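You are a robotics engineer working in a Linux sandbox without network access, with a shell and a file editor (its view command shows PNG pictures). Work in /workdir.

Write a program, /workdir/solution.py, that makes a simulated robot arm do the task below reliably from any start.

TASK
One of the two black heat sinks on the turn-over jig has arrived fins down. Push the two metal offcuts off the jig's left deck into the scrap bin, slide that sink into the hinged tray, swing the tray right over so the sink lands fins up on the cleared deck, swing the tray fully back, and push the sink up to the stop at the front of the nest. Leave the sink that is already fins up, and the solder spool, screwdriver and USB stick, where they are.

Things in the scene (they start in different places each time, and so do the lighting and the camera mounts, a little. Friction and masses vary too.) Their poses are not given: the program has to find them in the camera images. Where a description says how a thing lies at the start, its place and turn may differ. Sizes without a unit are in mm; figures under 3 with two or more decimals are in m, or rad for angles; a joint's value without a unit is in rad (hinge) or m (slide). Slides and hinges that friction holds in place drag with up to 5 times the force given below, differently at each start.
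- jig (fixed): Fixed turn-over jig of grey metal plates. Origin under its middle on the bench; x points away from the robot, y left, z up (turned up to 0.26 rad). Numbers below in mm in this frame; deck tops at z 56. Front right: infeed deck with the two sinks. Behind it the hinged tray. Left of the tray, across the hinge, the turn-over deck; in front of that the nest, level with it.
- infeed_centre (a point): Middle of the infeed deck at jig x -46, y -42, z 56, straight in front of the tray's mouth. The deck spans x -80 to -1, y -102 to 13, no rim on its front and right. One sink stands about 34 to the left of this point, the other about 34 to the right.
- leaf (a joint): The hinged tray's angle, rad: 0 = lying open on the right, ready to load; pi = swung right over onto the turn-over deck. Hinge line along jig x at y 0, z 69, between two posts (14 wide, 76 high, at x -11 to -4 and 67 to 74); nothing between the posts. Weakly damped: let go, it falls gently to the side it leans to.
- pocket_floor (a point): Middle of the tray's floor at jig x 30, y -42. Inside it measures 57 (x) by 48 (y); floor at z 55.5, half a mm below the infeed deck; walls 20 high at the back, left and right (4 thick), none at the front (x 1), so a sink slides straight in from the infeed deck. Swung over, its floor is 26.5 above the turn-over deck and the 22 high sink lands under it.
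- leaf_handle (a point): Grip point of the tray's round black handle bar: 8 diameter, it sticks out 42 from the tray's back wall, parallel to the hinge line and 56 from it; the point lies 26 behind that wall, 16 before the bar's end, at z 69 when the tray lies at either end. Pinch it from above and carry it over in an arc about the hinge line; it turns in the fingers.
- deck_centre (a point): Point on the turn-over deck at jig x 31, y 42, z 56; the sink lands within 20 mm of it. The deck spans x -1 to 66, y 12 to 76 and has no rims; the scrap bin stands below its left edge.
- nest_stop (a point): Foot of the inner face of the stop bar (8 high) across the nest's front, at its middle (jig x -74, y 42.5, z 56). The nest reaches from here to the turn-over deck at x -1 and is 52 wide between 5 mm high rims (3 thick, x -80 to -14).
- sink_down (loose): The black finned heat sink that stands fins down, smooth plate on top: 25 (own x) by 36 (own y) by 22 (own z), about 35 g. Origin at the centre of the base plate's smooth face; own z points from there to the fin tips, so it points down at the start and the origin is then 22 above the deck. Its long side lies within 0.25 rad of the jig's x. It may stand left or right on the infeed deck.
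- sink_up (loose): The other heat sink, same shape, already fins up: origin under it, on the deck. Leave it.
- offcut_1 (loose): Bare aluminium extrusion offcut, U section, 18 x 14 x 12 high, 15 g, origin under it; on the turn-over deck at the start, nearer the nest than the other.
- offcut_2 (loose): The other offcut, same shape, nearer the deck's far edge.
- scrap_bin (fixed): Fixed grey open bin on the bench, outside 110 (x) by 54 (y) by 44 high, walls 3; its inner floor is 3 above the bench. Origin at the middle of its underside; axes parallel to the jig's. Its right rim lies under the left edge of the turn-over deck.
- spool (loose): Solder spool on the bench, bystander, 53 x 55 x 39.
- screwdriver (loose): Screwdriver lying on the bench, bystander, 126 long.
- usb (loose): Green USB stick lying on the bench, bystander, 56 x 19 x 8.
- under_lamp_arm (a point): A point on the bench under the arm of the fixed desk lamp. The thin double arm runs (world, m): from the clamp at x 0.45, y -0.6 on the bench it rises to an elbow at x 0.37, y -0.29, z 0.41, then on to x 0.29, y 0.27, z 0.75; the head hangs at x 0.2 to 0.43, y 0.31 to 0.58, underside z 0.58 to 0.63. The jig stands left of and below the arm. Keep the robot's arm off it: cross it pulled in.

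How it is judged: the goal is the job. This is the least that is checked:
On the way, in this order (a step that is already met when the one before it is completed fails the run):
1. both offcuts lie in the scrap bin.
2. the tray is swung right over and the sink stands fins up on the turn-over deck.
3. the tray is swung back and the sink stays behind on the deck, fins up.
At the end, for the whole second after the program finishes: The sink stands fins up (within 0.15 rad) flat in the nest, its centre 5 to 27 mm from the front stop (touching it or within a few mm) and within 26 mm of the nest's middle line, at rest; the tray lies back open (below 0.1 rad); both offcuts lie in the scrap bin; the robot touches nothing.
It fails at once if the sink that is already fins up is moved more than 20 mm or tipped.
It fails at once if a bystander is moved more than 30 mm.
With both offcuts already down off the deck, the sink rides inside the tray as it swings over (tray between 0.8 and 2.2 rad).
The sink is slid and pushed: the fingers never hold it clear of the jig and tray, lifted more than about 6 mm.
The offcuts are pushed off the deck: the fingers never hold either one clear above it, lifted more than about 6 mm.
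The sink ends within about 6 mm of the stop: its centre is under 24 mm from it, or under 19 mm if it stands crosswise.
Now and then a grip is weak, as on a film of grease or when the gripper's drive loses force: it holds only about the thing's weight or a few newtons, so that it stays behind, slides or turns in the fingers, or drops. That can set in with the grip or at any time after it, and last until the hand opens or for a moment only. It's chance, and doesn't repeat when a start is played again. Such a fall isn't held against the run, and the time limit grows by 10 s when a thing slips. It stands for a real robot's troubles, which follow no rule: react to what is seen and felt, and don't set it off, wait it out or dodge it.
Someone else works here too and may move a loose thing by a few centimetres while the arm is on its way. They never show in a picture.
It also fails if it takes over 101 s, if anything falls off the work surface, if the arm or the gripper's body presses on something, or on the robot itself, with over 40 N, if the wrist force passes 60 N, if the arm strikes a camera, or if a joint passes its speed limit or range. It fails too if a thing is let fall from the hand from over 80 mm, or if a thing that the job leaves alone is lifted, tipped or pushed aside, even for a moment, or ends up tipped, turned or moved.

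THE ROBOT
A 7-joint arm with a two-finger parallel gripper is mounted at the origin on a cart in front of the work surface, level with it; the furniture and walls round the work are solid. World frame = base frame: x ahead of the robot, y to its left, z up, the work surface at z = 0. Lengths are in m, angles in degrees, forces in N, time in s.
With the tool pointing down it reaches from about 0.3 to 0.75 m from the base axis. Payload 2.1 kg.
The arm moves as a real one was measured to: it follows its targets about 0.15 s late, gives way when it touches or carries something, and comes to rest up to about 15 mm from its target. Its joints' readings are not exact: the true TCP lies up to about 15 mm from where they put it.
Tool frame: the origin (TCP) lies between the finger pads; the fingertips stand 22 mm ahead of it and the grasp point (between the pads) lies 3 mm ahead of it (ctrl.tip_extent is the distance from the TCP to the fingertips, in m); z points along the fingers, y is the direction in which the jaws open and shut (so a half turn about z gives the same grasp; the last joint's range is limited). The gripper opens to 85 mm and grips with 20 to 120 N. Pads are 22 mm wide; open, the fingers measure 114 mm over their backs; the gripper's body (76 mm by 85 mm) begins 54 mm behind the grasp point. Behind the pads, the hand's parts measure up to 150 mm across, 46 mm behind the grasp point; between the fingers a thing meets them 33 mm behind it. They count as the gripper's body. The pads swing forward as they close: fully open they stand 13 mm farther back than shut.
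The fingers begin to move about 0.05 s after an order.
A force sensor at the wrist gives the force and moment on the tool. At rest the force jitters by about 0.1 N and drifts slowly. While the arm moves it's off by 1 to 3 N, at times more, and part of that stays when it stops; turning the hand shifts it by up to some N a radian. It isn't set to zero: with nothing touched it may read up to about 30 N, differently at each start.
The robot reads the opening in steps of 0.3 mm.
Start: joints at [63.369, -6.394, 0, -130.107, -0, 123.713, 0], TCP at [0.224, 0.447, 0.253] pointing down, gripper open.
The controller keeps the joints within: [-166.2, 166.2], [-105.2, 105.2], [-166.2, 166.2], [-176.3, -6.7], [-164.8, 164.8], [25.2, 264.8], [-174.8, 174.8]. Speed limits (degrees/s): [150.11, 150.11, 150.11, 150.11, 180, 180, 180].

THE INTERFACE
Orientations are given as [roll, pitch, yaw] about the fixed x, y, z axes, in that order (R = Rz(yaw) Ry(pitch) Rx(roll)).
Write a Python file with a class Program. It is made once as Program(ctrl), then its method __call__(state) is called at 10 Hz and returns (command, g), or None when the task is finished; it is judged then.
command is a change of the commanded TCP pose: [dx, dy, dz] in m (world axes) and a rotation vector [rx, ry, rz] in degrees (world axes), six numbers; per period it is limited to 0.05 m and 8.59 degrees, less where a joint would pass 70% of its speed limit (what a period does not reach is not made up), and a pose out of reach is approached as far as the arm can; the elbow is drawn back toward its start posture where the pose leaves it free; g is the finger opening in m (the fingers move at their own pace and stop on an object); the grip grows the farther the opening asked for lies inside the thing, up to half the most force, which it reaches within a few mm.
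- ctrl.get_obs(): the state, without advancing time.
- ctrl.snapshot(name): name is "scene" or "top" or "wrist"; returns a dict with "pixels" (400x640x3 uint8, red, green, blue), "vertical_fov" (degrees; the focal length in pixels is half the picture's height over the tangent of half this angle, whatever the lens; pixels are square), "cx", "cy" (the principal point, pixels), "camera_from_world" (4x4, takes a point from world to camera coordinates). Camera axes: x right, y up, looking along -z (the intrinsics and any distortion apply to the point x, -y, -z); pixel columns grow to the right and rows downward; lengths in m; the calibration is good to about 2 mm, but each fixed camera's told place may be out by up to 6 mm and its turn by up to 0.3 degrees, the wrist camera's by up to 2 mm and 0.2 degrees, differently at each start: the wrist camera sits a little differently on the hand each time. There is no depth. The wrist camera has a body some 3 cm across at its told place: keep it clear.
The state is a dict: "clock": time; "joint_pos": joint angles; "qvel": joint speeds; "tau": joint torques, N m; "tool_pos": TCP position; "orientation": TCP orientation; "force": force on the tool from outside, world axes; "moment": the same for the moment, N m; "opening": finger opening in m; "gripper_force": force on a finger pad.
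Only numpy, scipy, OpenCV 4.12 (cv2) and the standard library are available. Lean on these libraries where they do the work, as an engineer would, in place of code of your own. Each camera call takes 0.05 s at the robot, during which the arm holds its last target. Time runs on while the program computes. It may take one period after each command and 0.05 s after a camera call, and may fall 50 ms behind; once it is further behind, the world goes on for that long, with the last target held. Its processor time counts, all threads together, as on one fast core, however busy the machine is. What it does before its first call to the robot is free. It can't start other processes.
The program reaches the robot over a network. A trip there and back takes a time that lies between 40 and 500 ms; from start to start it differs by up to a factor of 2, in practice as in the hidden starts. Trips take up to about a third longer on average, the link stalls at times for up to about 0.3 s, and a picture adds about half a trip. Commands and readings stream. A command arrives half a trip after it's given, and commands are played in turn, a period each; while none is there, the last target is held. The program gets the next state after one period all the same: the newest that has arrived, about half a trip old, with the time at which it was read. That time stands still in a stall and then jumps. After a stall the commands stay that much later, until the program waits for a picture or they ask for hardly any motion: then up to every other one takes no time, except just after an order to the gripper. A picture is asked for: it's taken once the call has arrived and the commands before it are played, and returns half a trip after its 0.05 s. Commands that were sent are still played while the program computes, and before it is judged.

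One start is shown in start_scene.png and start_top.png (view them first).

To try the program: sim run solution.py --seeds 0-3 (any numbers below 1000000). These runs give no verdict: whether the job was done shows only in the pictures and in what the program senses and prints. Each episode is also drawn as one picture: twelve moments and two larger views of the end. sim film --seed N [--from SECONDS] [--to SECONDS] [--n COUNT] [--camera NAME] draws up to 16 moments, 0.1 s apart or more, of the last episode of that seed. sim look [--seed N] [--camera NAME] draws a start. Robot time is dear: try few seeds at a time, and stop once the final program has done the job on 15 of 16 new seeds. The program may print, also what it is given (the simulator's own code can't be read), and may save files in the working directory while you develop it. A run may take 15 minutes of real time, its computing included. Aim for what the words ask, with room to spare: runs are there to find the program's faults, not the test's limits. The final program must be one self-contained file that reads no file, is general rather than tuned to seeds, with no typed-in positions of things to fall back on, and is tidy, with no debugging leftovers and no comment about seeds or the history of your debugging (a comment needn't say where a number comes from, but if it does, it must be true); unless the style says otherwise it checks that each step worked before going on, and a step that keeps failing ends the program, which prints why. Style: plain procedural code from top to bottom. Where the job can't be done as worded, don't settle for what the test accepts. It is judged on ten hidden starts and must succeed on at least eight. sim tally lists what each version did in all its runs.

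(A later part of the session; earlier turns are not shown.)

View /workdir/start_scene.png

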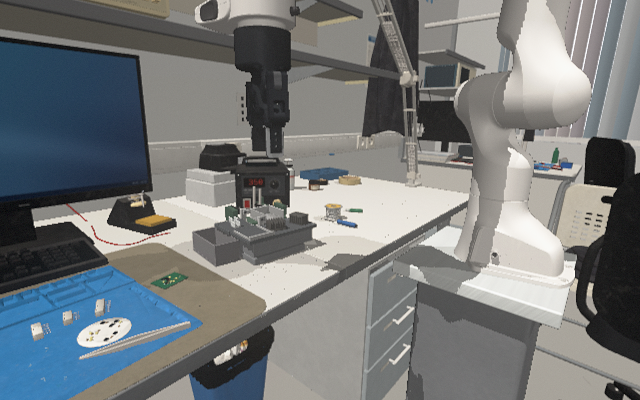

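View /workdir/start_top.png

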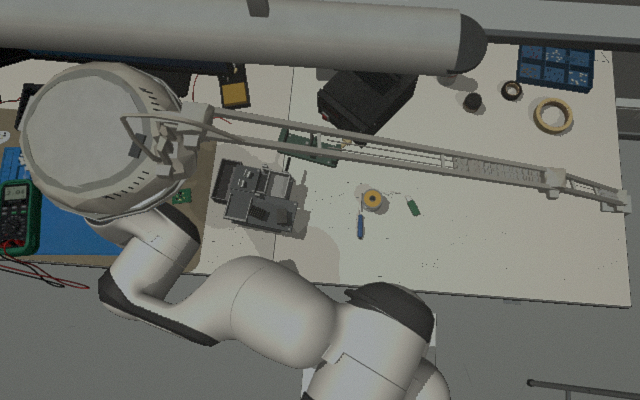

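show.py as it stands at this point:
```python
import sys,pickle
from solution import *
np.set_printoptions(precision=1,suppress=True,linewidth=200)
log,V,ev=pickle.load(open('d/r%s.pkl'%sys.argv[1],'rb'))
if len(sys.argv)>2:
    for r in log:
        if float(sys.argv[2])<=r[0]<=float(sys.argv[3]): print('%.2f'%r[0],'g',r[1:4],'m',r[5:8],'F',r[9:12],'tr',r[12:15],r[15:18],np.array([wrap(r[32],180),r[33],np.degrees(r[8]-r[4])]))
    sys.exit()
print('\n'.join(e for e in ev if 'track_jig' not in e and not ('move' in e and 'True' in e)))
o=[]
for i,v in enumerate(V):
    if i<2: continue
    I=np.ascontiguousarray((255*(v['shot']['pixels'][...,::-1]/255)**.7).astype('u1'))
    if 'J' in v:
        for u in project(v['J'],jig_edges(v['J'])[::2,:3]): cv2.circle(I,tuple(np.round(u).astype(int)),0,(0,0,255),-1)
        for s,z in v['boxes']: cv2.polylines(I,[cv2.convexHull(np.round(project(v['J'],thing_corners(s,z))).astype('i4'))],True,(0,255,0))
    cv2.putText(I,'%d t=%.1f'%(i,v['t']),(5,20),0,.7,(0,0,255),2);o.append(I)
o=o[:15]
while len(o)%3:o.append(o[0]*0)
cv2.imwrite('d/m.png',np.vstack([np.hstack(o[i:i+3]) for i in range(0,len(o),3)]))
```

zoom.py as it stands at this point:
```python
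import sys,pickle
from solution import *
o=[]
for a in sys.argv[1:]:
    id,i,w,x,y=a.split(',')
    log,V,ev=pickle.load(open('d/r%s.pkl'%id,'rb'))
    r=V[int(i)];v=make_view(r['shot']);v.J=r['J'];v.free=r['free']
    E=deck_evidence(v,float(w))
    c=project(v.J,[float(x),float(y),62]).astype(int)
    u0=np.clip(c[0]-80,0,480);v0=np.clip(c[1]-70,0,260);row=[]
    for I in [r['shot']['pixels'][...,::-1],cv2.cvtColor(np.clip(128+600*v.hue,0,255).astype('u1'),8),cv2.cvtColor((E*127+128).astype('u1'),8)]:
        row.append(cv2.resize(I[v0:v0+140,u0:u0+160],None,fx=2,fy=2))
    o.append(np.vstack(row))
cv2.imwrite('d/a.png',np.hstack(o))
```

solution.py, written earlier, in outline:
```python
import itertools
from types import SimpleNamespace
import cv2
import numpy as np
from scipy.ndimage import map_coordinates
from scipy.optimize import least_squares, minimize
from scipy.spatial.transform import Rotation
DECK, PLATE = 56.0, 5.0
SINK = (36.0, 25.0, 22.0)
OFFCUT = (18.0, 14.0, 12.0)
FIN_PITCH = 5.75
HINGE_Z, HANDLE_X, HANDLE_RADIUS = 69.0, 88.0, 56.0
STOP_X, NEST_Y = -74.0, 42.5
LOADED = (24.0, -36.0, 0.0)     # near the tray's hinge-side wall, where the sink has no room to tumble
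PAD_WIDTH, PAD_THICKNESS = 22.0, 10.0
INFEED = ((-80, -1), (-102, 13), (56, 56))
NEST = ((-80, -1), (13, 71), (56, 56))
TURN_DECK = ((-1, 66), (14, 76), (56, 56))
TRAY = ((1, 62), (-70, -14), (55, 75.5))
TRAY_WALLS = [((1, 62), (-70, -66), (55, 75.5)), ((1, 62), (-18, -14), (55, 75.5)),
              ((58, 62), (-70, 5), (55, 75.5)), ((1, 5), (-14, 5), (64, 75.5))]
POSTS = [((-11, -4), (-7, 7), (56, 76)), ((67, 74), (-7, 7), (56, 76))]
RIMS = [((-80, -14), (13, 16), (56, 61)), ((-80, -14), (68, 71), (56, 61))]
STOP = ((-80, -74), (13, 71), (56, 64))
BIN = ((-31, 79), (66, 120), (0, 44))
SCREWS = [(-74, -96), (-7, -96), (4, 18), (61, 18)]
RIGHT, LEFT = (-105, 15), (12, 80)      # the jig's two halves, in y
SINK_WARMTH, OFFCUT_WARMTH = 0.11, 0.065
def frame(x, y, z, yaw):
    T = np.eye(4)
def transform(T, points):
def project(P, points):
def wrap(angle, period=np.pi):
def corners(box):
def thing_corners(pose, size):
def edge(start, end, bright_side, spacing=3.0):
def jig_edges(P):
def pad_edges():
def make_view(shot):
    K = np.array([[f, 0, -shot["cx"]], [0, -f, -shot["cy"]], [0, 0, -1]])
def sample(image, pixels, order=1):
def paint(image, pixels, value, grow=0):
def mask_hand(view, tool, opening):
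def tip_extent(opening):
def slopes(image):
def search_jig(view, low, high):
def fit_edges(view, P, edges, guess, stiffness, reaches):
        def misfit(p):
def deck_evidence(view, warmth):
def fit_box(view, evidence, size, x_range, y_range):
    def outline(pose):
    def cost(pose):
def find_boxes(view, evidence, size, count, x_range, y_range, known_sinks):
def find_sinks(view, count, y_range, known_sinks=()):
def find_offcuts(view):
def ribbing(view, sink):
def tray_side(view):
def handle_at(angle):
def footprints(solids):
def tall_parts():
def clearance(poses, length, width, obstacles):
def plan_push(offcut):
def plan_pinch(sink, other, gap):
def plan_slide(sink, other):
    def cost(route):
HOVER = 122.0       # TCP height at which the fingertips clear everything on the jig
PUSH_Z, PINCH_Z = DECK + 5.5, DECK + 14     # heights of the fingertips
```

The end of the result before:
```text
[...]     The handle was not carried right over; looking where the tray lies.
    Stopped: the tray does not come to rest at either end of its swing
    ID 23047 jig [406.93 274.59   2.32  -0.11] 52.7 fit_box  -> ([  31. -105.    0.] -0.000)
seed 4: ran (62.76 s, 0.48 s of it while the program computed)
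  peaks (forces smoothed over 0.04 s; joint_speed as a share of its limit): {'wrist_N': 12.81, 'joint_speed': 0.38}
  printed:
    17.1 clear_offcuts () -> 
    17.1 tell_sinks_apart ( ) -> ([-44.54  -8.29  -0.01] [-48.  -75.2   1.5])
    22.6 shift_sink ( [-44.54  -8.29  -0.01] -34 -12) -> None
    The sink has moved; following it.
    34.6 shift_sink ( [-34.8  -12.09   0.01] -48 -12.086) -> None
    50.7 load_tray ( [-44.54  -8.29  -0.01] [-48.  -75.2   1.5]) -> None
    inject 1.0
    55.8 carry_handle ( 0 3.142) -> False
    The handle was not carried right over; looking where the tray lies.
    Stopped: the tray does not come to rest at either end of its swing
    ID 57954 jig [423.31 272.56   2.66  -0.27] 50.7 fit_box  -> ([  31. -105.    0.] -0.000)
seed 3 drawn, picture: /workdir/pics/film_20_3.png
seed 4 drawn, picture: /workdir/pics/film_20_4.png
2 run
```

```bash
cd /workdir; cat > pick.py <<'E'
import sys,pickle
from solution import *
o=[]
for a in sys.argv[1:]:
    id,*ts=a.split(',');log,V,ev=pickle.load(open('d/r%s.pkl'%id,'rb'))
    for t in ts:
        v=min(V,key=lambda v:abs(v['t']-float(t)))
        I=np.ascontiguousarray((255*(v['shot']['pixels'][...,::-1]/255)**.7).astype('u1'))
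        for u in project(v['J'],jig_edges(v['J'])[::2,:3]): cv2.circle(I,tuple(np.round(u).astype(int)),0,(0,0,255),-1)
        for s,z in v['boxes']: cv2.polylines(I,[cv2.convexHull(np.round(project(v['J'],thing_corners(s,z))).astype('i4'))],True,(0,255,0))
        cv2.putText(I,'%s t=%.1f'%(id,v['t']),(5,20),0,.7,(0,0,255),2);o.append(I)
while len(o)%3:o.append(o[0]*0)
cv2.imwrite('d/m.png',np.vstack([np.hstack(o[i:i+3]) for i in range(0,len(o),3)]))
E
python3 pick.py 25095,35,45,57 23047,43,52,61 57954,50,58,62; f(){ python3 show.py $@ | awk 'NR%2==0' | tr -s ' ' | cut -d'[' -f1-6; echo; }; f 25095 20 27; f 25095 38 43; f 23047 38.5 41.6; f 57954 54 58;  python3 -c "
import pickle
print('\n'.join(e for e in pickle.load(open('d/r25095.pkl','rb'))[2] if e[0]!='V' and 17<float(e.split()[0])<33 and 'move' not in e))"; sim film --seed 9 --from 40.3 --to 42.8 --n 12 --camera wrist
```

View /workdir/d/m.png

```text
20.12 g [-51.3 -73.4 90.2] m [-51.6 -74. 97.1] F [-0.1 0.4 -0.3] tr [ 2. -2. 1.1] [45. 45.1 0. ] 
20.32 g [-51.3 -73.4 90.2] m [-51.4 -73.9 90.8] F [-0.1 0.2 -0.2] tr [ 2. -1.9 1.1] [45. 45.1 0. ] 
20.51 g [-51.3 -73.4 90.2] m [-51.3 -73.9 89.7] F [-0.2 -0.1 0.1] tr [ 2. -1.9 1.1] [35. 45.1 0. ] 
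20.73 g [-51.3 -73.4 90.2] m [-51.3 -73.9 89.7] F [-1.4 -0.4 4.4] tr [ 2. -1.9 1.1] [33. 35.9 7.4] 
20.86 g [-51. -72.4 90.2] m [-51. -73.7 90.2] F [-0.3 -0. 1. ] tr [ 2. -1.8 1.1] [33. 34.2 52.1] 
21.12 g [-49.6 -67.4 90.1] m [-51. -73.7 90.2] F [-0.3 -0.1 0.4] tr [ 1.9 -1.8 1. ] [33. 33.9 52.1] 
21.32 g [-47.9 -61.5 89.9] m [-50.9 -73.6 90.2] F [-0.5 -0.3 -0.1] tr [ 1.8 -1.7 0.7] [33. 33.9 52.1] 
21.52 g [-46.1 -55.5 89.8] m [-49.4 -72. 90.5] F [-0.9 -0.7 -0.9] tr [ 1.7 -1.7 0.4] [33. 33.9 52.1] 
21.73 g [-45.3 -52.5 89.7] m [-47.4 -65.4 90.2] F [-0.7 -1.1 1.8] tr [ 1.4 -1.6 0.2] [33. 33.9 52.3] 
21.93 g [-45.3 -52.5 89.7] m [-45.5 -59.4 90.3] F [-0.7 -0.3 1.4] tr [ 1.1 -1.5 0.3] [33. 33.9 52.2] 
22.12 g [-45.3 -52.5 89.7] m [-44.4 -55.2 90.3] F [-0.5 -0.9 2.1] tr [ 0.8 -1.4 0.5] [33. 33.9 52.3] 
22.32 g [-45.3 -52.5 89.7] m [-44.2 -54.5 90.3] F [-0.6 -0.6 1.7] tr [ 0.5 -1.3 0.6] [33. 33.9 52.2] 
22.52 g [-45.3 -52.5 89.7] m [-44.2 -54.5 90.3] F [-0.4 -0.7 1.8] tr [ 0.3 -0.8 0.7] [33. 33.9 52.3] 
22.73 g [-45.3 -52.5 89.7] m [-44.3 -54.5 90.3] F [-0.3 -0.7 1.6] tr [ 0.1 -0.4 0.8] [33. 33.9 52.2] 
22.92 g [-45.3 -52.5 89.7] m [-44.3 -54.5 90.3] F [-0.1 -0.6 1.5] tr [-0.1 -0. 0.9] [33. 33.9 52.2] 
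23.12 g [-45.3 -52.5 89.7] m [-44.5 -54.1 90.3] F [ 0.2 -0.9 1.3] tr [-0.2 0.3 0.9] [33. 33.9 52.2] 
23.62 g [-44.7 -53.2 90. ] m [-44.5 -53.9 90.6] F [ 0.3 -0.7 1.3] tr [-0.2 0.3 0.9] [42. 33.9 52.2] 
23.83 g [-44.7 -53.2 98. ] m [-44.9 -53.4 90.5] F [-0.1 0.1 0. ] tr [-0.2 0.4 0.9] [42. 42. 0.] 
24.02 g [-44.7 -53.2 114. ] m [-45. -53.2 90.6] F [-0.4 -0.1 0.1] tr [-0.2 0.4 0.9] [42. 42. 0.] 
24.21 g [-44.7 -53.2 122. ] m [-42.8 -51.9 95.3] F [-0.1 -0. -1.3] tr [-0.3 0.3 0.9] [42. 42. 0.] 
24.43 g [-44.7 -53.2 122. ] m [-40.7 -51. 113.5] F [ 0.1 0.2 -0. ] tr [-0.7 0.1 0.9] [45. 42. 0.] 
24.62 g [-44.7 -53.2 122. ] m [-41.5 -51.4 122.5] F [-0.5 0.2 0.1] tr [-1.2 -0.2 0.8] [45. 45.1 0. ] 
25.05 g [-45. -49.1 115.2] m [-45. -52.6 120.7] F [-0.4 0.1 -0.1] tr [-1.2 -0.2 0.8] [45. 45.1 0. ] 
25.25 g [-45. -45.6 108. ] m [-45.2 -52.3 120.6] F [-0.1 -0.2 0.2] tr [-1.2 -0.1 0.9] [45. 45.1 0. ] 
25.44 g [-45. -45.6 108. ] m [-47.9 -49.6 115.7] F [-0.3 0.1 1.5] tr [-0.8 -0.1 0.9] [45. 45.1 0. ] 
25.65 g [-45. -45.6 108. ] m [-48.8 -46.8 107.1] F [ 0. 0.1 -0. ] tr [-0.2 0.1 1. ] [45. 45.1 0. ] 
25.84 g [-45. -45.6 108. ] m [-47.2 -45.7 107.2] F [-0.7 0.1 -0.3] tr [0.3 0.1 1.2] [45. 45.1 0. ] 
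26.05 g [-45. -45.6 108. ] m [-46.6 -45.3 107.7] F [-0.4 0.1 -0.1] tr [0.6 0.1 1.3] [45. 45.1 0. ] 
26.24 g [-45. -45.6 108. ] m [-46.3 -45.1 107.9] F [-0.3 0.1 -0. ] tr [ 0.9 -0. 1.3] [45. 45.1 0. ] 
26.43 g [-45. -45.6 108. ] m [-46.2 -45. 108. ] F [-0.3 0.1 -0. ] tr [ 1.2 -0.1 1.3] [45. 45.1 0. ] 
26.64 g [-45. -45.6 108. ] m [-46. -44.9 108.2] F [-0.5 0.2 -0. ] tr [ 1.4 -0.3 1.3] [45. 45.1 0. ] 
26.84 g [-45. -45.6 108. ] m [-45.9 -44.9 108.2] F [-0.5 0.2 0. ] tr [ 1.6 -0.4 1.2] [45. 45.1 0. ] 

38.09 g [ 88. -56. 78.8] m [ 88.4 -55.4 78.7] F [0.4 0.4 0.4] tr [0.2 0.8 1. ] [14. 24.1 0. ] 
38.28 g [ 88. -56. 78.8] m [ 88.4 -55.3 78.6] F [0.4 0.6 0.4] tr [0.2 0.8 1. ] [ 5. 19.3 0. ] 
38.50 g [ 88. -56. 78.8] m [ 88.3 -55.2 78.6] F [0.4 0.7 0.3] tr [0.2 0.8 1. ] [5. 9.2 0.2] 
38.69 g [ 88. -56. 81.2] m [ 88.4 -54.7 78.6] F [-0.7 0.3 2.4] tr [0.2 0.8 1. ] [ 5. 6.1 45.6] 
38.90 g [ 88. -54.2 92.8] m [ 88.4 -54.7 78.6] F [-0.6 0.3 2.8] tr [0.2 0.8 1. ] [ 5. 6.1 45.6] 
39.09 g [ 88. -49.1 105.8] m [ 88.4 -54.6 78.8] F [-0.2 0.2 -0.9] tr [0.2 0.8 1. ] [ 5. 6.1 45.3] 
39.29 g [ 88. -40.8 117.2] m [ 88.6 -54.5 82. ] F [-0.4 -1.4 -5. ] tr [0.2 0.8 1. ] [ 5. 6.1 45. ] 
39.48 g [ 88. -30. 126.1] m [ 88.6 -52.8 93.3] F [-1.4 -4.8 -2.5] tr [0.2 0.8 1. ] [ 5. 6.1 44.7] 
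39.68 g [ 88. -17.3 132.1] m [ 88.4 -47.1 108.7] F [-1. -3.6 -2.8] tr [0.2 0.8 1. ] [ 5. 6.1 44. ] 
39.89 g [ 88. -3.5 134.7] m [ 88.3 -38.9 120.6] F [-1.1 -5. -1.1] tr [0.2 0.8 1. ] [ 5. 5.8 43.5] 
40.10 g [ 88. 10.5 133.8] m [ 88.2 -28.2 129.8] F [-2.4 -7.4 4.8] tr [0.2 0.8 1. ] [ 5. 5.8 43.4] 
40.30 g [ 88. 23.8 129.5] m [ 87.6 -13.4 137.5] F [ 0.6 -5.4 1.9] tr [0.2 0.8 1. ] [ 5. 5.8 42.3] 
40.50 g [ 88. 35.7 122. ] m [ 87.2 2.4 140.2] F [-1. -3.8 9.6] tr [0.2 0.8 1. ] [ 5. 5.8 42.6] 
40.68 g [ 88. 45.3 111.8] m [ 87. 16.9 138. ] F [-1.4 -2.7 4.1] tr [0.2 0.8 1. ] [ 5. 5.8 42. ] 
40.90 g [88. 52.1 99.5] m [ 86.7 32.1 129.6] F [-0.2 -0.8 5.9] tr [0.2 0.8 1. ] [ 5. 5.8 43.4] 
41.10 g [88. 55.6 85.9] m [ 86.5 43.5 119. ] F [0.6 1.4 3.2] tr [0.2 0.8 1. ] [ 5. 5.8 43.9] 
41.28 g [88. 56. 78.8] m [ 86.4 50.8 107.5] F [0.1 1.1 3.7] tr [0.2 0.8 1. ] [ 5. 5.8 44.8] 
41.48 g [88. 56. 78.8] m [86.5 55.4 95.4] F [-7.8 -6.6 17.8] tr [0.2 0.8 1. ] [ 5. 5.8 47.1] 
41.69 g [88. 56. 78.8] m [86.4 55.3 95.3] F [-6. -5. 19.1] tr [0.2 0.8 1. ] [ 5. 5.8 47.4] 
41.89 g [88. 56. 78.8] m [86.4 55.3 95.3] F [-6.3 -4.7 19.2] tr [0.2 0.8 1. ] [ 5. 5.8 47.4] 
42.10 g [88. 56. 78.8] m [86.4 55.3 95.3] F [-6.2 -4.8 19.3] tr [0.2 0.8 1. ] [24. 5.8 47.4] 
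42.30 g [88. 56. 78.8] m [86.4 55.3 95.3] F [-6.1 -4.8 19.2] tr [0.2 0.8 1. ] [24. 5.8 47.4] 
42.48 g [88. 56. 81.6] m [86.4 55.5 85.2] F [ 0.8 -0.2 -0.2] tr [0.4 0.9 0.7] [24. 23.7 0. ] 
42.70 g [88. 56. 95.4] m [86.8 56. 75. ] F [0.3 0.4 0.2] tr [0.7 0.9 1.3] [24. 24.1 0. ] 
42.90 g [ 88. 56. 112.] m [89.7 58.1 78. ] F [ 0.7 0.2 -0.6] tr [0.6 0.7 1.5] [24. 24.1 0. ] 

38.69 g [-45.5 -67.7 90. ] m [-44.8 -76.1 90.3] F [ 0.3 -0.2 0.2] tr [1. 0.3 0.6] [33. 33.9 51.1] 
38.88 g [-45.5 -61.6 89.8] m [-45.1 -75.4 90.3] F [ 0. -0.8 -0.2] tr [0.9 0.3 0.3] [33. 33.9 51.1] 
39.09 g [-45.5 -56.5 89.7] m [-46. -68.9 90.3] F [ 0.3 -0.7 1. ] tr [1. 0.3 0.2] [33. 33.9 51.2] 
39.27 g [-45.5 -55.5 89.7] m [-45.5 -63.5 90.3] F [ 0.3 -1. 1.4] tr [1. 0.3 0.3] [33. 33.9 51.3] 
39.49 g [-45.5 -55.5 89.7] m [-44.7 -58.2 90.4] F [-0.1 -1.3 2.1] tr [0.9 0.3 0.5] [33. 33.9 51.3] 
39.69 g [-43.9 -55.8 89.7] m [-43.8 -56.7 89.2] F [ 0.1 -0.3 0.2] tr [0.8 0.4 0.5] [33. 35.9 3.6] 
40.17 g [-38.7 -54.5 89.6] m [-43.7 -56.6 89.5] F [-0.1 -0.3 0.1] tr [0.7 0.6 0.3] [33. 34.2 50.4] 
40.37 g [-32.5 -52.8 89.5] m [-42.8 -55.9 89.7] F [-0.4 -0.4 -0.5] tr [ 0.7 0.7 -0. ] [33. 33.9 51.6] 
40.56 g [-26.2 -51.2 89.3] m [-38.1 -53. 89.6] F [-3.1 -1.3 4.9] tr [ 0.7 0.5 -0. ] [33. 33.9 52.2] 
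40.77 g [-21. -49.8 89.2] m [-32.5 -51.3 89.7] F [-0.8 0.1 -0.5] tr [ 0.8 0.3 -0.4] [33. 33.9 51.5] 
40.96 g [-18.9 -49.5 89.2] m [-26.8 -49.7 89.8] F [ 0. 0. -0.2] tr [ 0.8 -0. -0.6] [33. 33.9 51.6] 
41.17 g [-23.7 -48.9 89.6] m [-22.3 -48.6 89.7] F [-3.8 -0.2 7. ] tr [ 0.8 -0. -0.6] [42. 33.9 52.5] 
41.36 g [-23.7 -48.9 92.3] m [-21.4 -48.9 88.9] F [ 0.7 -0. -0.4] tr [ 0.8 -0. -0.5] [42. 42. 0.] 
41.56 g [-23.7 -48.9 105.8] m [-22.9 -49.6 87.9] F [ 0.2 0. -0.1] tr [ 0.8 0. -0.3] [42. 42. 0.] 

54.08 g [ 88. -56. 78.8] m [ 88.1 -55.6 79. ] F [-0.1 -0.1 0. ] tr [0.3 0.6 1.4] [ 9. 24.1 0. ] 
54.29 g [ 88. -56. 78.8] m [ 88.2 -55.6 79. ] F [-0.1 0.1 0. ] tr [0.3 0.6 1.4] [ 5. 14.2 0. ] 
54.51 g [ 88. -56. 78.8] m [ 88.3 -55. 79.1] F [-1.3 0. 1.5] tr [0.3 0.6 1.4] [ 5. 6.1 45. ] 
54.71 g [ 88. -55.6 85.9] m [ 88.2 -55. 79.1] F [-0.6 -0.5 1.7] tr [0.3 0.6 1.4] [ 5. 6.1 45.2] 
54.90 g [ 88. -52.1 99.5] m [ 88.2 -55. 79.1] F [-0.8 -0.6 1.6] tr [0.3 0.6 1.4] [ 5. 6.1 45.2] 
55.11 g [ 88. -45.3 111.8] m [ 88.4 -54.9 79.8] F [-0.5 -0.3 -3.9] tr [0.3 0.6 1.4] [ 5. 6.1 44.8] 
55.30 g [ 88. -35.7 122. ] m [ 88.6 -54.2 87.7] F [-0.5 -4.4 -4.2] tr [0.3 0.6 1.4] [ 5. 6.1 44.4] 
55.50 g [ 88. -23.8 129.5] m [ 88.5 -50.6 102.4] F [-1.2 -4.6 -4.3] tr [0.3 0.6 1.4] [ 5. 6.1 43.8] 
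55.71 g [ 88. -17.3 132.1] m [ 89.6 -40.8 117.2] F [-0.1 -2.1 -0.8] tr [0.3 0.6 1.4] [24. 16.6 0.9] 
55.91 g [ 88. -17.3 139.7] m [ 89.8 -28. 128.3] F [-0.1 -4. 0.9] tr [0.1 0.6 1.4] [24. 30.2 1.9] 
56.11 g [ 88. -17.3 154.8] m [ 90.1 -24.4 134.7] F [-0.8 -5.6 4.9] tr [0. 0.8 1. ] [24. 24.1 3. ] 
56.29 g [ 88. -17.3 167.5] m [ 90. -22.3 136.9] F [-0.9 -2.5 -0.8] tr [-0.1 1.1 0.8] [24. 24.1 1.1] 
56.51 g [ 88. -14.4 170. ] m [ 91.8 -15.8 149.2] F [-0.3 0.1 -0.5] tr [-0.2 1.2 0.8] [ 0. 24.1 0. ] 
56.71 g [ 88. -2.9 170. ] m [ 91.8 -14.9 163.4] F [ 0.1 -0.6 0.1] tr [-0.7 1.1 0.8] [ 0. 24.1 0. ] 
56.91 g [ 88. 0. 170.] m [ 91.2 -15.3 167.5] F [-0.2 -0.4 -0.1] tr [-1.3 0.9 0.8] [ 0. 11.9 0. ] 
57.09 g [ 88. 0. 170.] m [ 89.2 -9.8 169.7] F [-0.3 -0.5 -0.3] tr [-1.6 1. 0.9] [0. 0. 0.] 
57.27 g [ 87. 1.1 170.4] m [ 85.4 2.2 170.1] F [-0. -0.2 -0. ] tr [-1.5 1. 0.9] [0. 0. 0.] 
57.86 g [ 87. 1.1 170.4] m [ 85.4 2.2 170.1] F [0.4 0.1 0.1] tr [-1.5 1. 0.9] [0. 0. 0.] 

17.8 fit_edges  -> ([430.88 287.41   2.41  -0.04] 79)
17.8 track_jig ( ) -> 
17.8 fit_box  -> ([-51.29 -73.4   -0.19] 0.353)
17.8 plan_pinch ([-51.29 -73.4   -0.19] [-51.38  -8.16  -1.41] 45.000) -> ([-51.29 -73.4   -0.19] 4.500)
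20.4 descend ( -51.288 -73.397 90.200 1.383 1.200) -> True
20.9 pinch ( 36.000) -> True
20.9 plan_slide ([-51.29 -73.4   -0.19] [-51.38  -8.16  -1.41]) -> ([-45.29 -52.5    0.  ] [-20.  -46.5   0. ] [ 10.  -46.5   0. ] (24.000 -36.000 0.000))
23.2 slide ( ([-45.29 -52.5    0.  ]) 1.571) -> True
23.5 fit_edges  -> ([430.2  288.24   2.13  -0.04] 80)
23.5 track_jig ( ) -> 
23.5 fit_box  -> ([-46.94 -45.71   0.18] 0.172)
24.9 fit_edges  -> ([430.54 287.72   1.7   -0.04] 81)
24.9 track_jig ( ) -> 
24.9 fit_box  -> ([-45.   -45.58   0.04] 0.382)
24.9 plan_pinch ([-45.   -45.58   0.04] [-51.38  -8.16  -1.41] 45.000) -> ([-45.   -45.58   0.04] 4.500)
28.1 descend ( -44.999 -45.581 90.200 1.612 1.200) -> True
28.5 pinch ( 36.000) -> True
28.5 plan_slide ([-45.   -45.58   0.04] [-51.38  -8.16  -1.41]) -> ([-39.  -52.5   0. ] [-20.  -46.5   0. ] [ 10.  -46.5   0. ] (24.000 -36.000 0.000))
29.2 slide ( ([-39.  -52.5   0. ]) 1.571) -> True
29.5 fit_edges  -> ([430.12 288.35   1.37  -0.04] 76)
29.5 track_jig ( ) -> 
29.5 fit_box  -> ([-39.52 -55.62   0.16] 0.320)
32.4 slide ( ([-20.  -46.5   0. ] [ 10.  -46.5   0. ] (24.000 -36.000 0.000)) 1.571) -> True
picture: /workdir/pics/part_0_9.png
```

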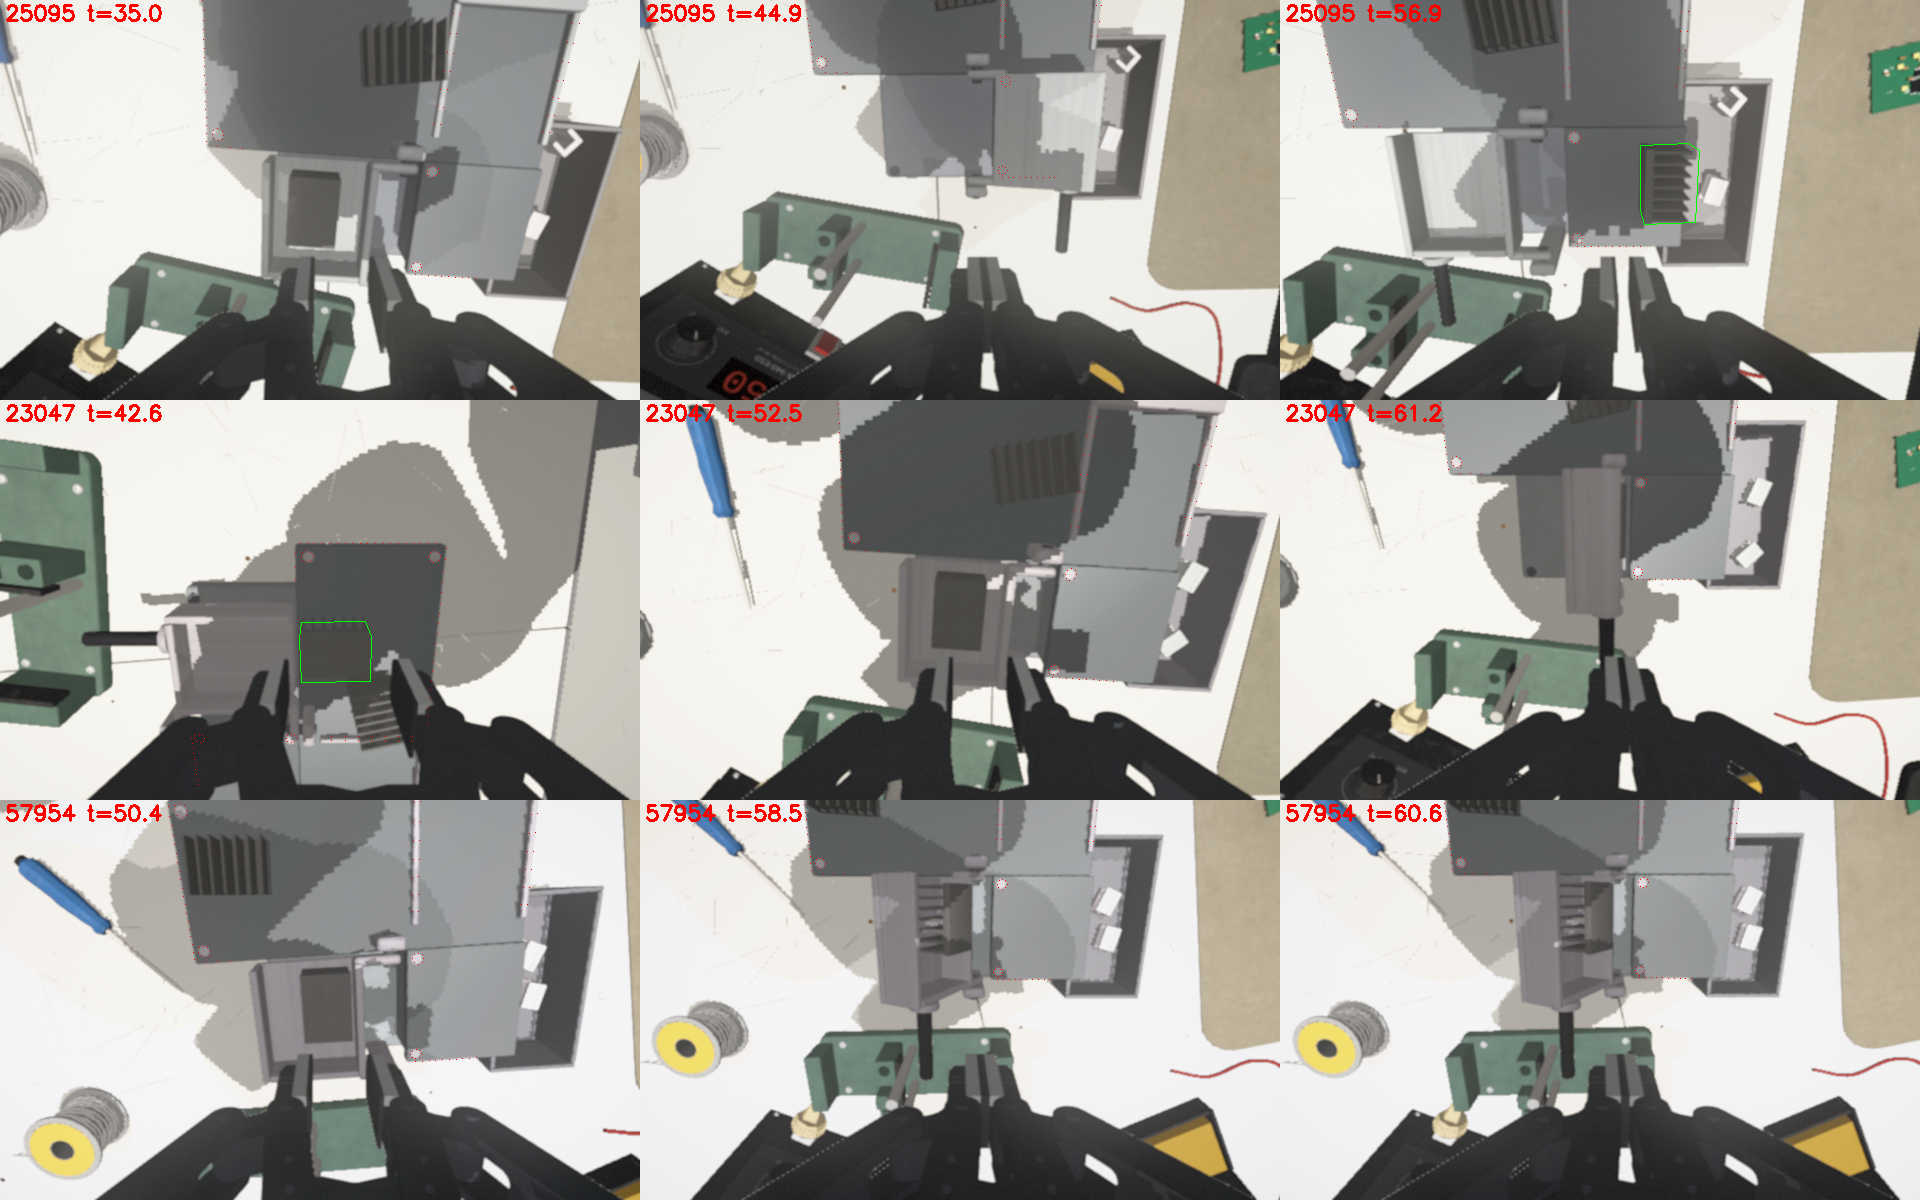

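```bash
cd /workdir; python3 zoom.py 25095,5,.11,-50,-75 25095,6,.11,-50,-73 25095,7,.11,-45,-52 25095,8,.11,-45,-52 25095,9,.11,-40,-55 1929,6,.11,-47,-73
cat > flip.py <<'E'
import numpy as np,itertools
# planar penalty model of the sink in the tray; mm, unit mass; hinge at the origin, deck at z=-13
W=[.6,1.4,2,2.8,3.6,4.5];MU=[.25,.35,.45,.55,.65,.75,.9,1.1];C=[11,13,15];GAP=[0,5,14]
P=np.array(list(itertools.product(C,GAP,W,MU)));c,gap,w,mu=P.T
p=(-30.5-gap)+1j*(-13.5+c);v=0*p;a=0*c;om=0*c;th=0*c;t1=0*c;dt=5e-5;k2=93.
cor=np.array([s*12.5+1j*(h-c) for s in(-1,1) for h in(0,22)])
def con(x,n,d,vb):
    r=x-p;vr=v+1j*om*r-vb;vn=(vr/n).real;vt=(vr/n).imag
    N=np.where(d>0,np.maximum(2e5*d-700*vn,0),0);f=n*(N-1j*np.clip(2000*vt,-mu*N,mu*N))
    return f.sum(0),(np.conj(r)*f).imag.sum(0)
mx=0*c
for i in range(int(6.2/dt)):
    t1+=(np.minimum(w*i*dt,np.pi)-t1)/.08*dt;td=(t1-th)/.07;th+=td*dt;R=np.exp(-1j*th);E=np.exp(1j*a)
    x=p+cor*E;l=x/R;vb=-1j*td*x;F=-9810j;T=0;inn=(l.real>-70)&(l.real<-14)&(l.imag<6.5)
    L=[con(x,1j*R,(-13.5-l.imag)*inn,vb),con(x,-R,(l.real+18)*inn,vb),con(x,R,(-66-l.real)*inn,vb),con(x,1j+0*R,(-13-x.imag)*(x.real>12),0)]
    e=np.array([-18+6.5j,-66+6.5j])[:,None]*R;q=(e-p)/E+1j*(c-11);dx=12.5-abs(q.real);dy=11-abs(q.imag)
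    L.append(con(e,-E*np.where(dx<dy,np.sign(q.real+1e-9),1j*np.sign(q.imag+1e-9)),np.minimum(dx,dy),-1j*td*e))
    v=v+(F+sum(f for f,_ in L))*dt;om=om+sum(t for _,t in L)/k2*dt;p=p+v*dt;a=a+om*dt;mx=np.maximum(mx,-a)
for i in range(0,len(P),len(MU)):
    print(P[i,:3],' '.join('%3.0f/%3.0f%s'%(p[j].real,np.degrees(mx[j])-180,' ' if abs(a[j]+np.pi)<.2 else 'X') for j in range(i,i+len(MU))))
E
time python3 flip.py
```

View /workdir/d/a.png

```text
[11.   0.   0.6]  44/  1   39/  1   35/  1   33/  1   36/  1   32/  3   32/ 14   32/ 21 
[11.   0.   1.4]  37/  3   49/  2   43/  1   39/  1   36/  1   35/  2   32/ 10   32/ 18 
[11.  0.  2.]  36/  8   53/  3   47/  2   42/  2   38/  2   35/  4   33/  8   32/ 16 
[11.   0.   2.8]  37/  6   48/  3   48/  3   44/  3   40/  3   36/  5   33/  6   32/ 14 
[11.   0.   3.6]  37/  5   46/  3   49/  3   45/  3   40/  5   36/  5   34/  5   33/ 13 
[11.   0.   4.5]  37/  5   45/  4   49/  3   45/  4   41/  5   36/  6   34/  4   33/ 11 
[11.   5.   0.6]  44/  1   39/  1   35/  1   33/  1   36/  1   32/  3   32/ 14   32/ 21 
[11.   5.   1.4]  37/  3   49/  2   43/  1   39/  1   36/  1   35/  2   32/ 10   32/ 18 
[11.  5.  2.]  36/  8   53/  3   47/  2   42/  2   38/  2   35/  4   33/  8   32/ 16 
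[11.   5.   2.8]  37/  6   48/  3   48/  3   44/  3   40/  3   36/  5   33/  6   32/ 14 
[11.   5.   3.6]  37/  5   46/  3   49/  3   45/  3   40/  5   36/  5   34/  5   33/ 13 
[11.   5.   4.5]  37/  5   45/  4   49/  3   45/  4   41/  5   36/  6   34/  4   33/ 11 
[11.  14.   0.6]  44/  1   39/  1   35/  1   33/  1   36/  1   32/  3   32/ 14   32/ 21 
[11.  14.   1.4]  37/  3   49/  2   43/  1   39/  1   36/  1   35/  2   32/ 10   32/ 18 
[11. 14.  2.]  36/  8   53/  3   47/  2   42/  2   38/  2   35/  4   33/  8   32/ 16 
[11.  14.   2.8]  37/  6   48/  3   48/  3   44/  3   40/  3   36/  5   33/  6   32/ 14 
[11.  14.   3.6]  37/  5   46/  3   49/  3   45/  3   40/  5   36/  5   34/  5   33/ 13 
[11.  14.   4.5]  37/  5   45/  4   49/  3   45/  4   41/  5   36/  6   34/  4   33/ 11 
[13.   0.   0.6]  39/  0   34/  1   34/  0   35/  1   32/  7   32/ 14   32/ 20   32/ 24 
[13.   0.   1.4]  47/  1   41/  1   37/  1   37/  1   33/  3   32/ 11   32/ 17   32/ 22 
[13.  0.  2.]  52/  2   44/  2   40/  1   37/  1   34/  1   33/  9   32/ 16   32/ 20 
[13.   0.   2.8]  34/  3   48/  2   42/  1   38/  1   35/  0   33/  7   32/ 14   32/ 18 
[13.   0.   3.6]  31/ 11   51/  3   45/  2   40/  1   36/  1   34/  6   33/ 12   32/ 16 
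[13.   0.   4.5]  31/  8   52/  3   46/  2   41/  1   37/  1   34/  4   34/ 10   33/ 14 
[13.   5.   0.6]  39/  0   34/  1   34/  0   35/  1   32/  7   32/ 14   32/ 20   32/ 24 
[13.   5.   1.4]  47/  1   41/  1   37/  1   37/  1   33/  3   32/ 11   32/ 17   32/ 22 
[13.  5.  2.]  52/  2   44/  2   40/  1   37/  1   34/  1   33/  9   32/ 16   32/ 20 
[13.   5.   2.8]  34/  3   48/  2   42/  1   38/  1   35/  0   33/  7   32/ 14   32/ 18 
[13.   5.   3.6]  31/ 11   51/  3   45/  2   40/  1   36/  1   34/  6   33/ 12   32/ 17 
[13.   5.   4.5]  31/  8   52/  3   46/  2   41/  1   37/  1   34/  4   34/ 10   33/ 16 
[13.  14.   0.6]  39/  0   34/  1   34/  0   35/  1   32/  7   32/ 14   32/ 20   34/117X
[13.  14.   1.4]  47/  1   41/  1   37/  1   37/  1   33/  3   32/ 11   32/ 17   33/119X
[13. 14.  2.]  52/  2   44/  2   40/  1   37/  1   34/  1   33/  9   32/ 16   35/120X
[13.  14.   2.8]  34/  3   48/  2   42/  1   38/  1   35/  0   33/  7   32/ 14   38/119X
[13.  14.   3.6]  31/ 11   51/  3   45/  2   40/  1   36/  1   34/  6   33/ 12   37/131X
[13.  14.   4.5]  31/  8   52/  3   46/  2   41/  1   37/  1   34/  4   34/ 10   42/118X
[15.   0.   0.6]  33/  0   35/  0   33/  1   32/ 11   32/ 17   32/ 20   32/ 24   32/ 27 
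[15.   0.   1.4]  41/  1   37/  1   35/  1   33/  8   32/ 14   32/ 18   32/ 22   32/ 24 
[15.  0.  2.]  44/  1   39/  1   37/  1   34/  6   32/ 13   32/ 17   32/ 20   32/ 23 
[15.   0.   2.8]  47/  2   41/  1   37/  1   35/  4   33/ 11   32/ 15   32/ 18   32/ 21 
[15.   0.   3.6]  50/  2   42/  1   38/  1   35/  3   34/  9   33/ 13   33/ 16   32/ 19 
[15.   0.   4.5]  52/  3   44/  2   39/  1   36/  2   35/  8   34/ 11   33/ 15   33/ 17 
[15.   5.   0.6]  33/  0   35/  0   33/  1   32/ 11   32/ 17   32/ 20   32/ 24   32/ 27 
[15.   5.   1.4]  41/  1   37/  1   35/  1   33/  8   32/ 14   32/ 18   32/ 22   32/ 24 
[15.  5.  2.]  44/  1   39/  1   37/  1   34/  6   32/ 13   32/ 17   32/ 20   32/ 23 
[15.   5.   2.8]  47/  2   41/  1   37/  1   35/  4   33/ 11   32/ 15   32/ 20   32/ 23 
[15.   5.   3.6]  50/  2   42/  1   38/  1   35/  3   34/  9   33/ 13   32/ 18   32/ 22 
[15.   5.   4.5]  52/  3   44/  2   39/  1   36/  2   35/  8   34/ 11   33/ 17   32/ 20 
[15.  14.   0.6]  33/  0   35/  0   33/  1   32/ 11   32/ 17   32/ 20   29/109X  28/109X
[15.  14.   1.4]  41/  1   37/  1   35/  1   33/  8   32/ 14   32/ 18   29/110X  29/110X
[15. 14.  2.]  44/  1   39/  1   37/  1   34/  6   32/ 13   32/ 17   30/111X  27/111X
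[15.  14.   2.8]  47/  2   41/  1   37/  1   35/  4   33/ 11   32/ 15   29/113X  28/113X
[15.  14.   3.6]  50/  2   42/  1   38/  1   35/  3   34/  9   33/ 13   32/114X  31/115X
[15.  14.   4.5]  52/  3   44/  2   39/  1   36/  2   35/  8   34/ 11   37/110X  36/114X

real	0m43.507s
user	0m43.749s
sys	0m0.016s
```

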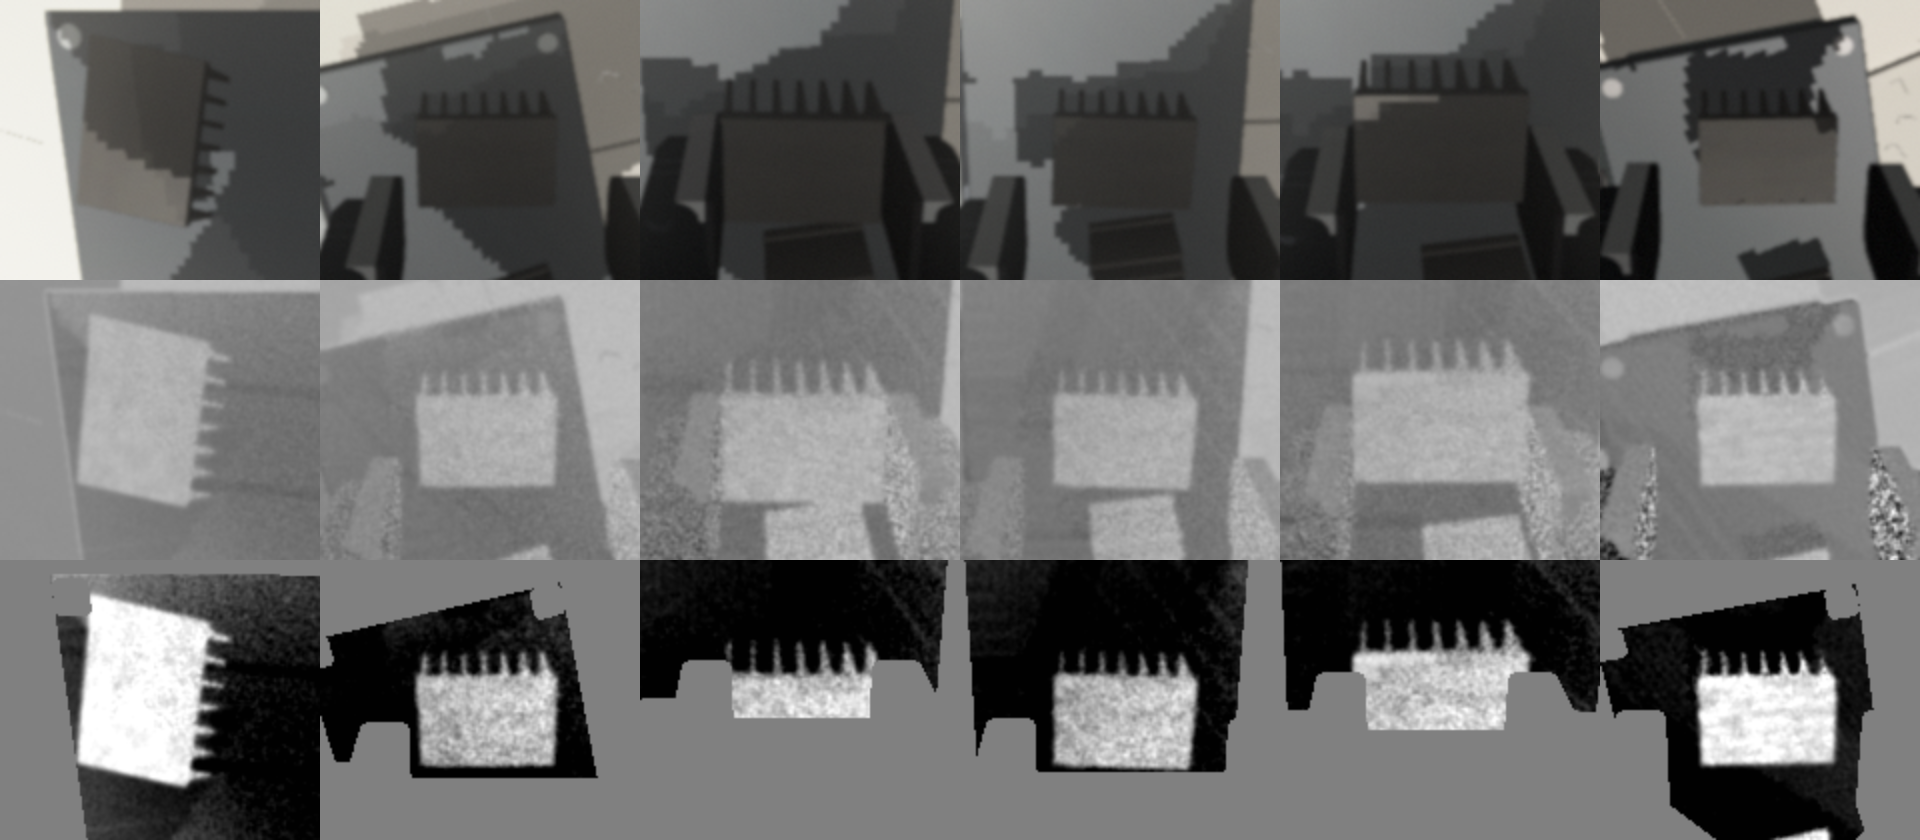

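View /workdir/pics/part_0_9.png

```bash
cd /workdir; f=$(sim film --seed 9 --from 39.7 --to 41.2 --n 16 --camera scene | awk '{print $2}'); python3 -c "
import cv2,numpy as np
I=cv2.imread('$f');print(I.shape);h,w=I.shape[0]//4,I.shape[1]//4
o=[cv2.resize(I[r*h+int(h*.44):r*h+int(h*.64),c*w+int(w*.36):c*w+int(w*.5)],(400,320),interpolation=2) for r in range(4) for c in range(4)]
cv2.imwrite('d/a.png',np.vstack([np.hstack(o[i:i+4]) for i in (0,4,8,12)]))"
```

View /workdir/d/a.png

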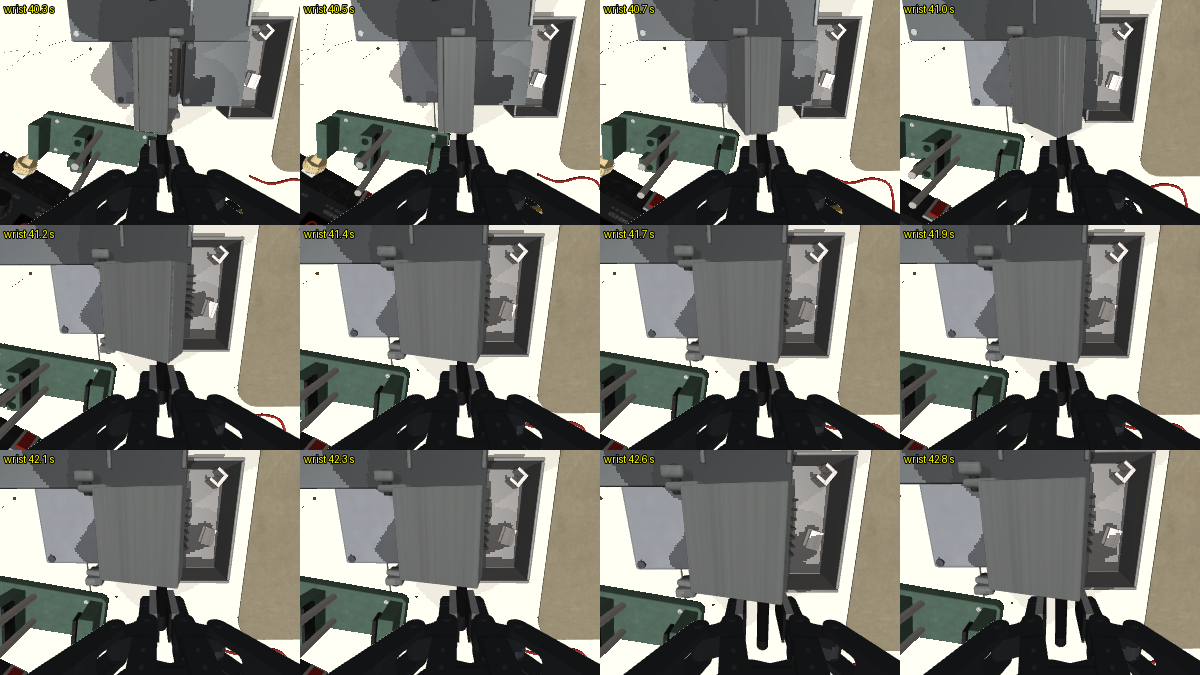

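```text
(900, 1200, 3)
```

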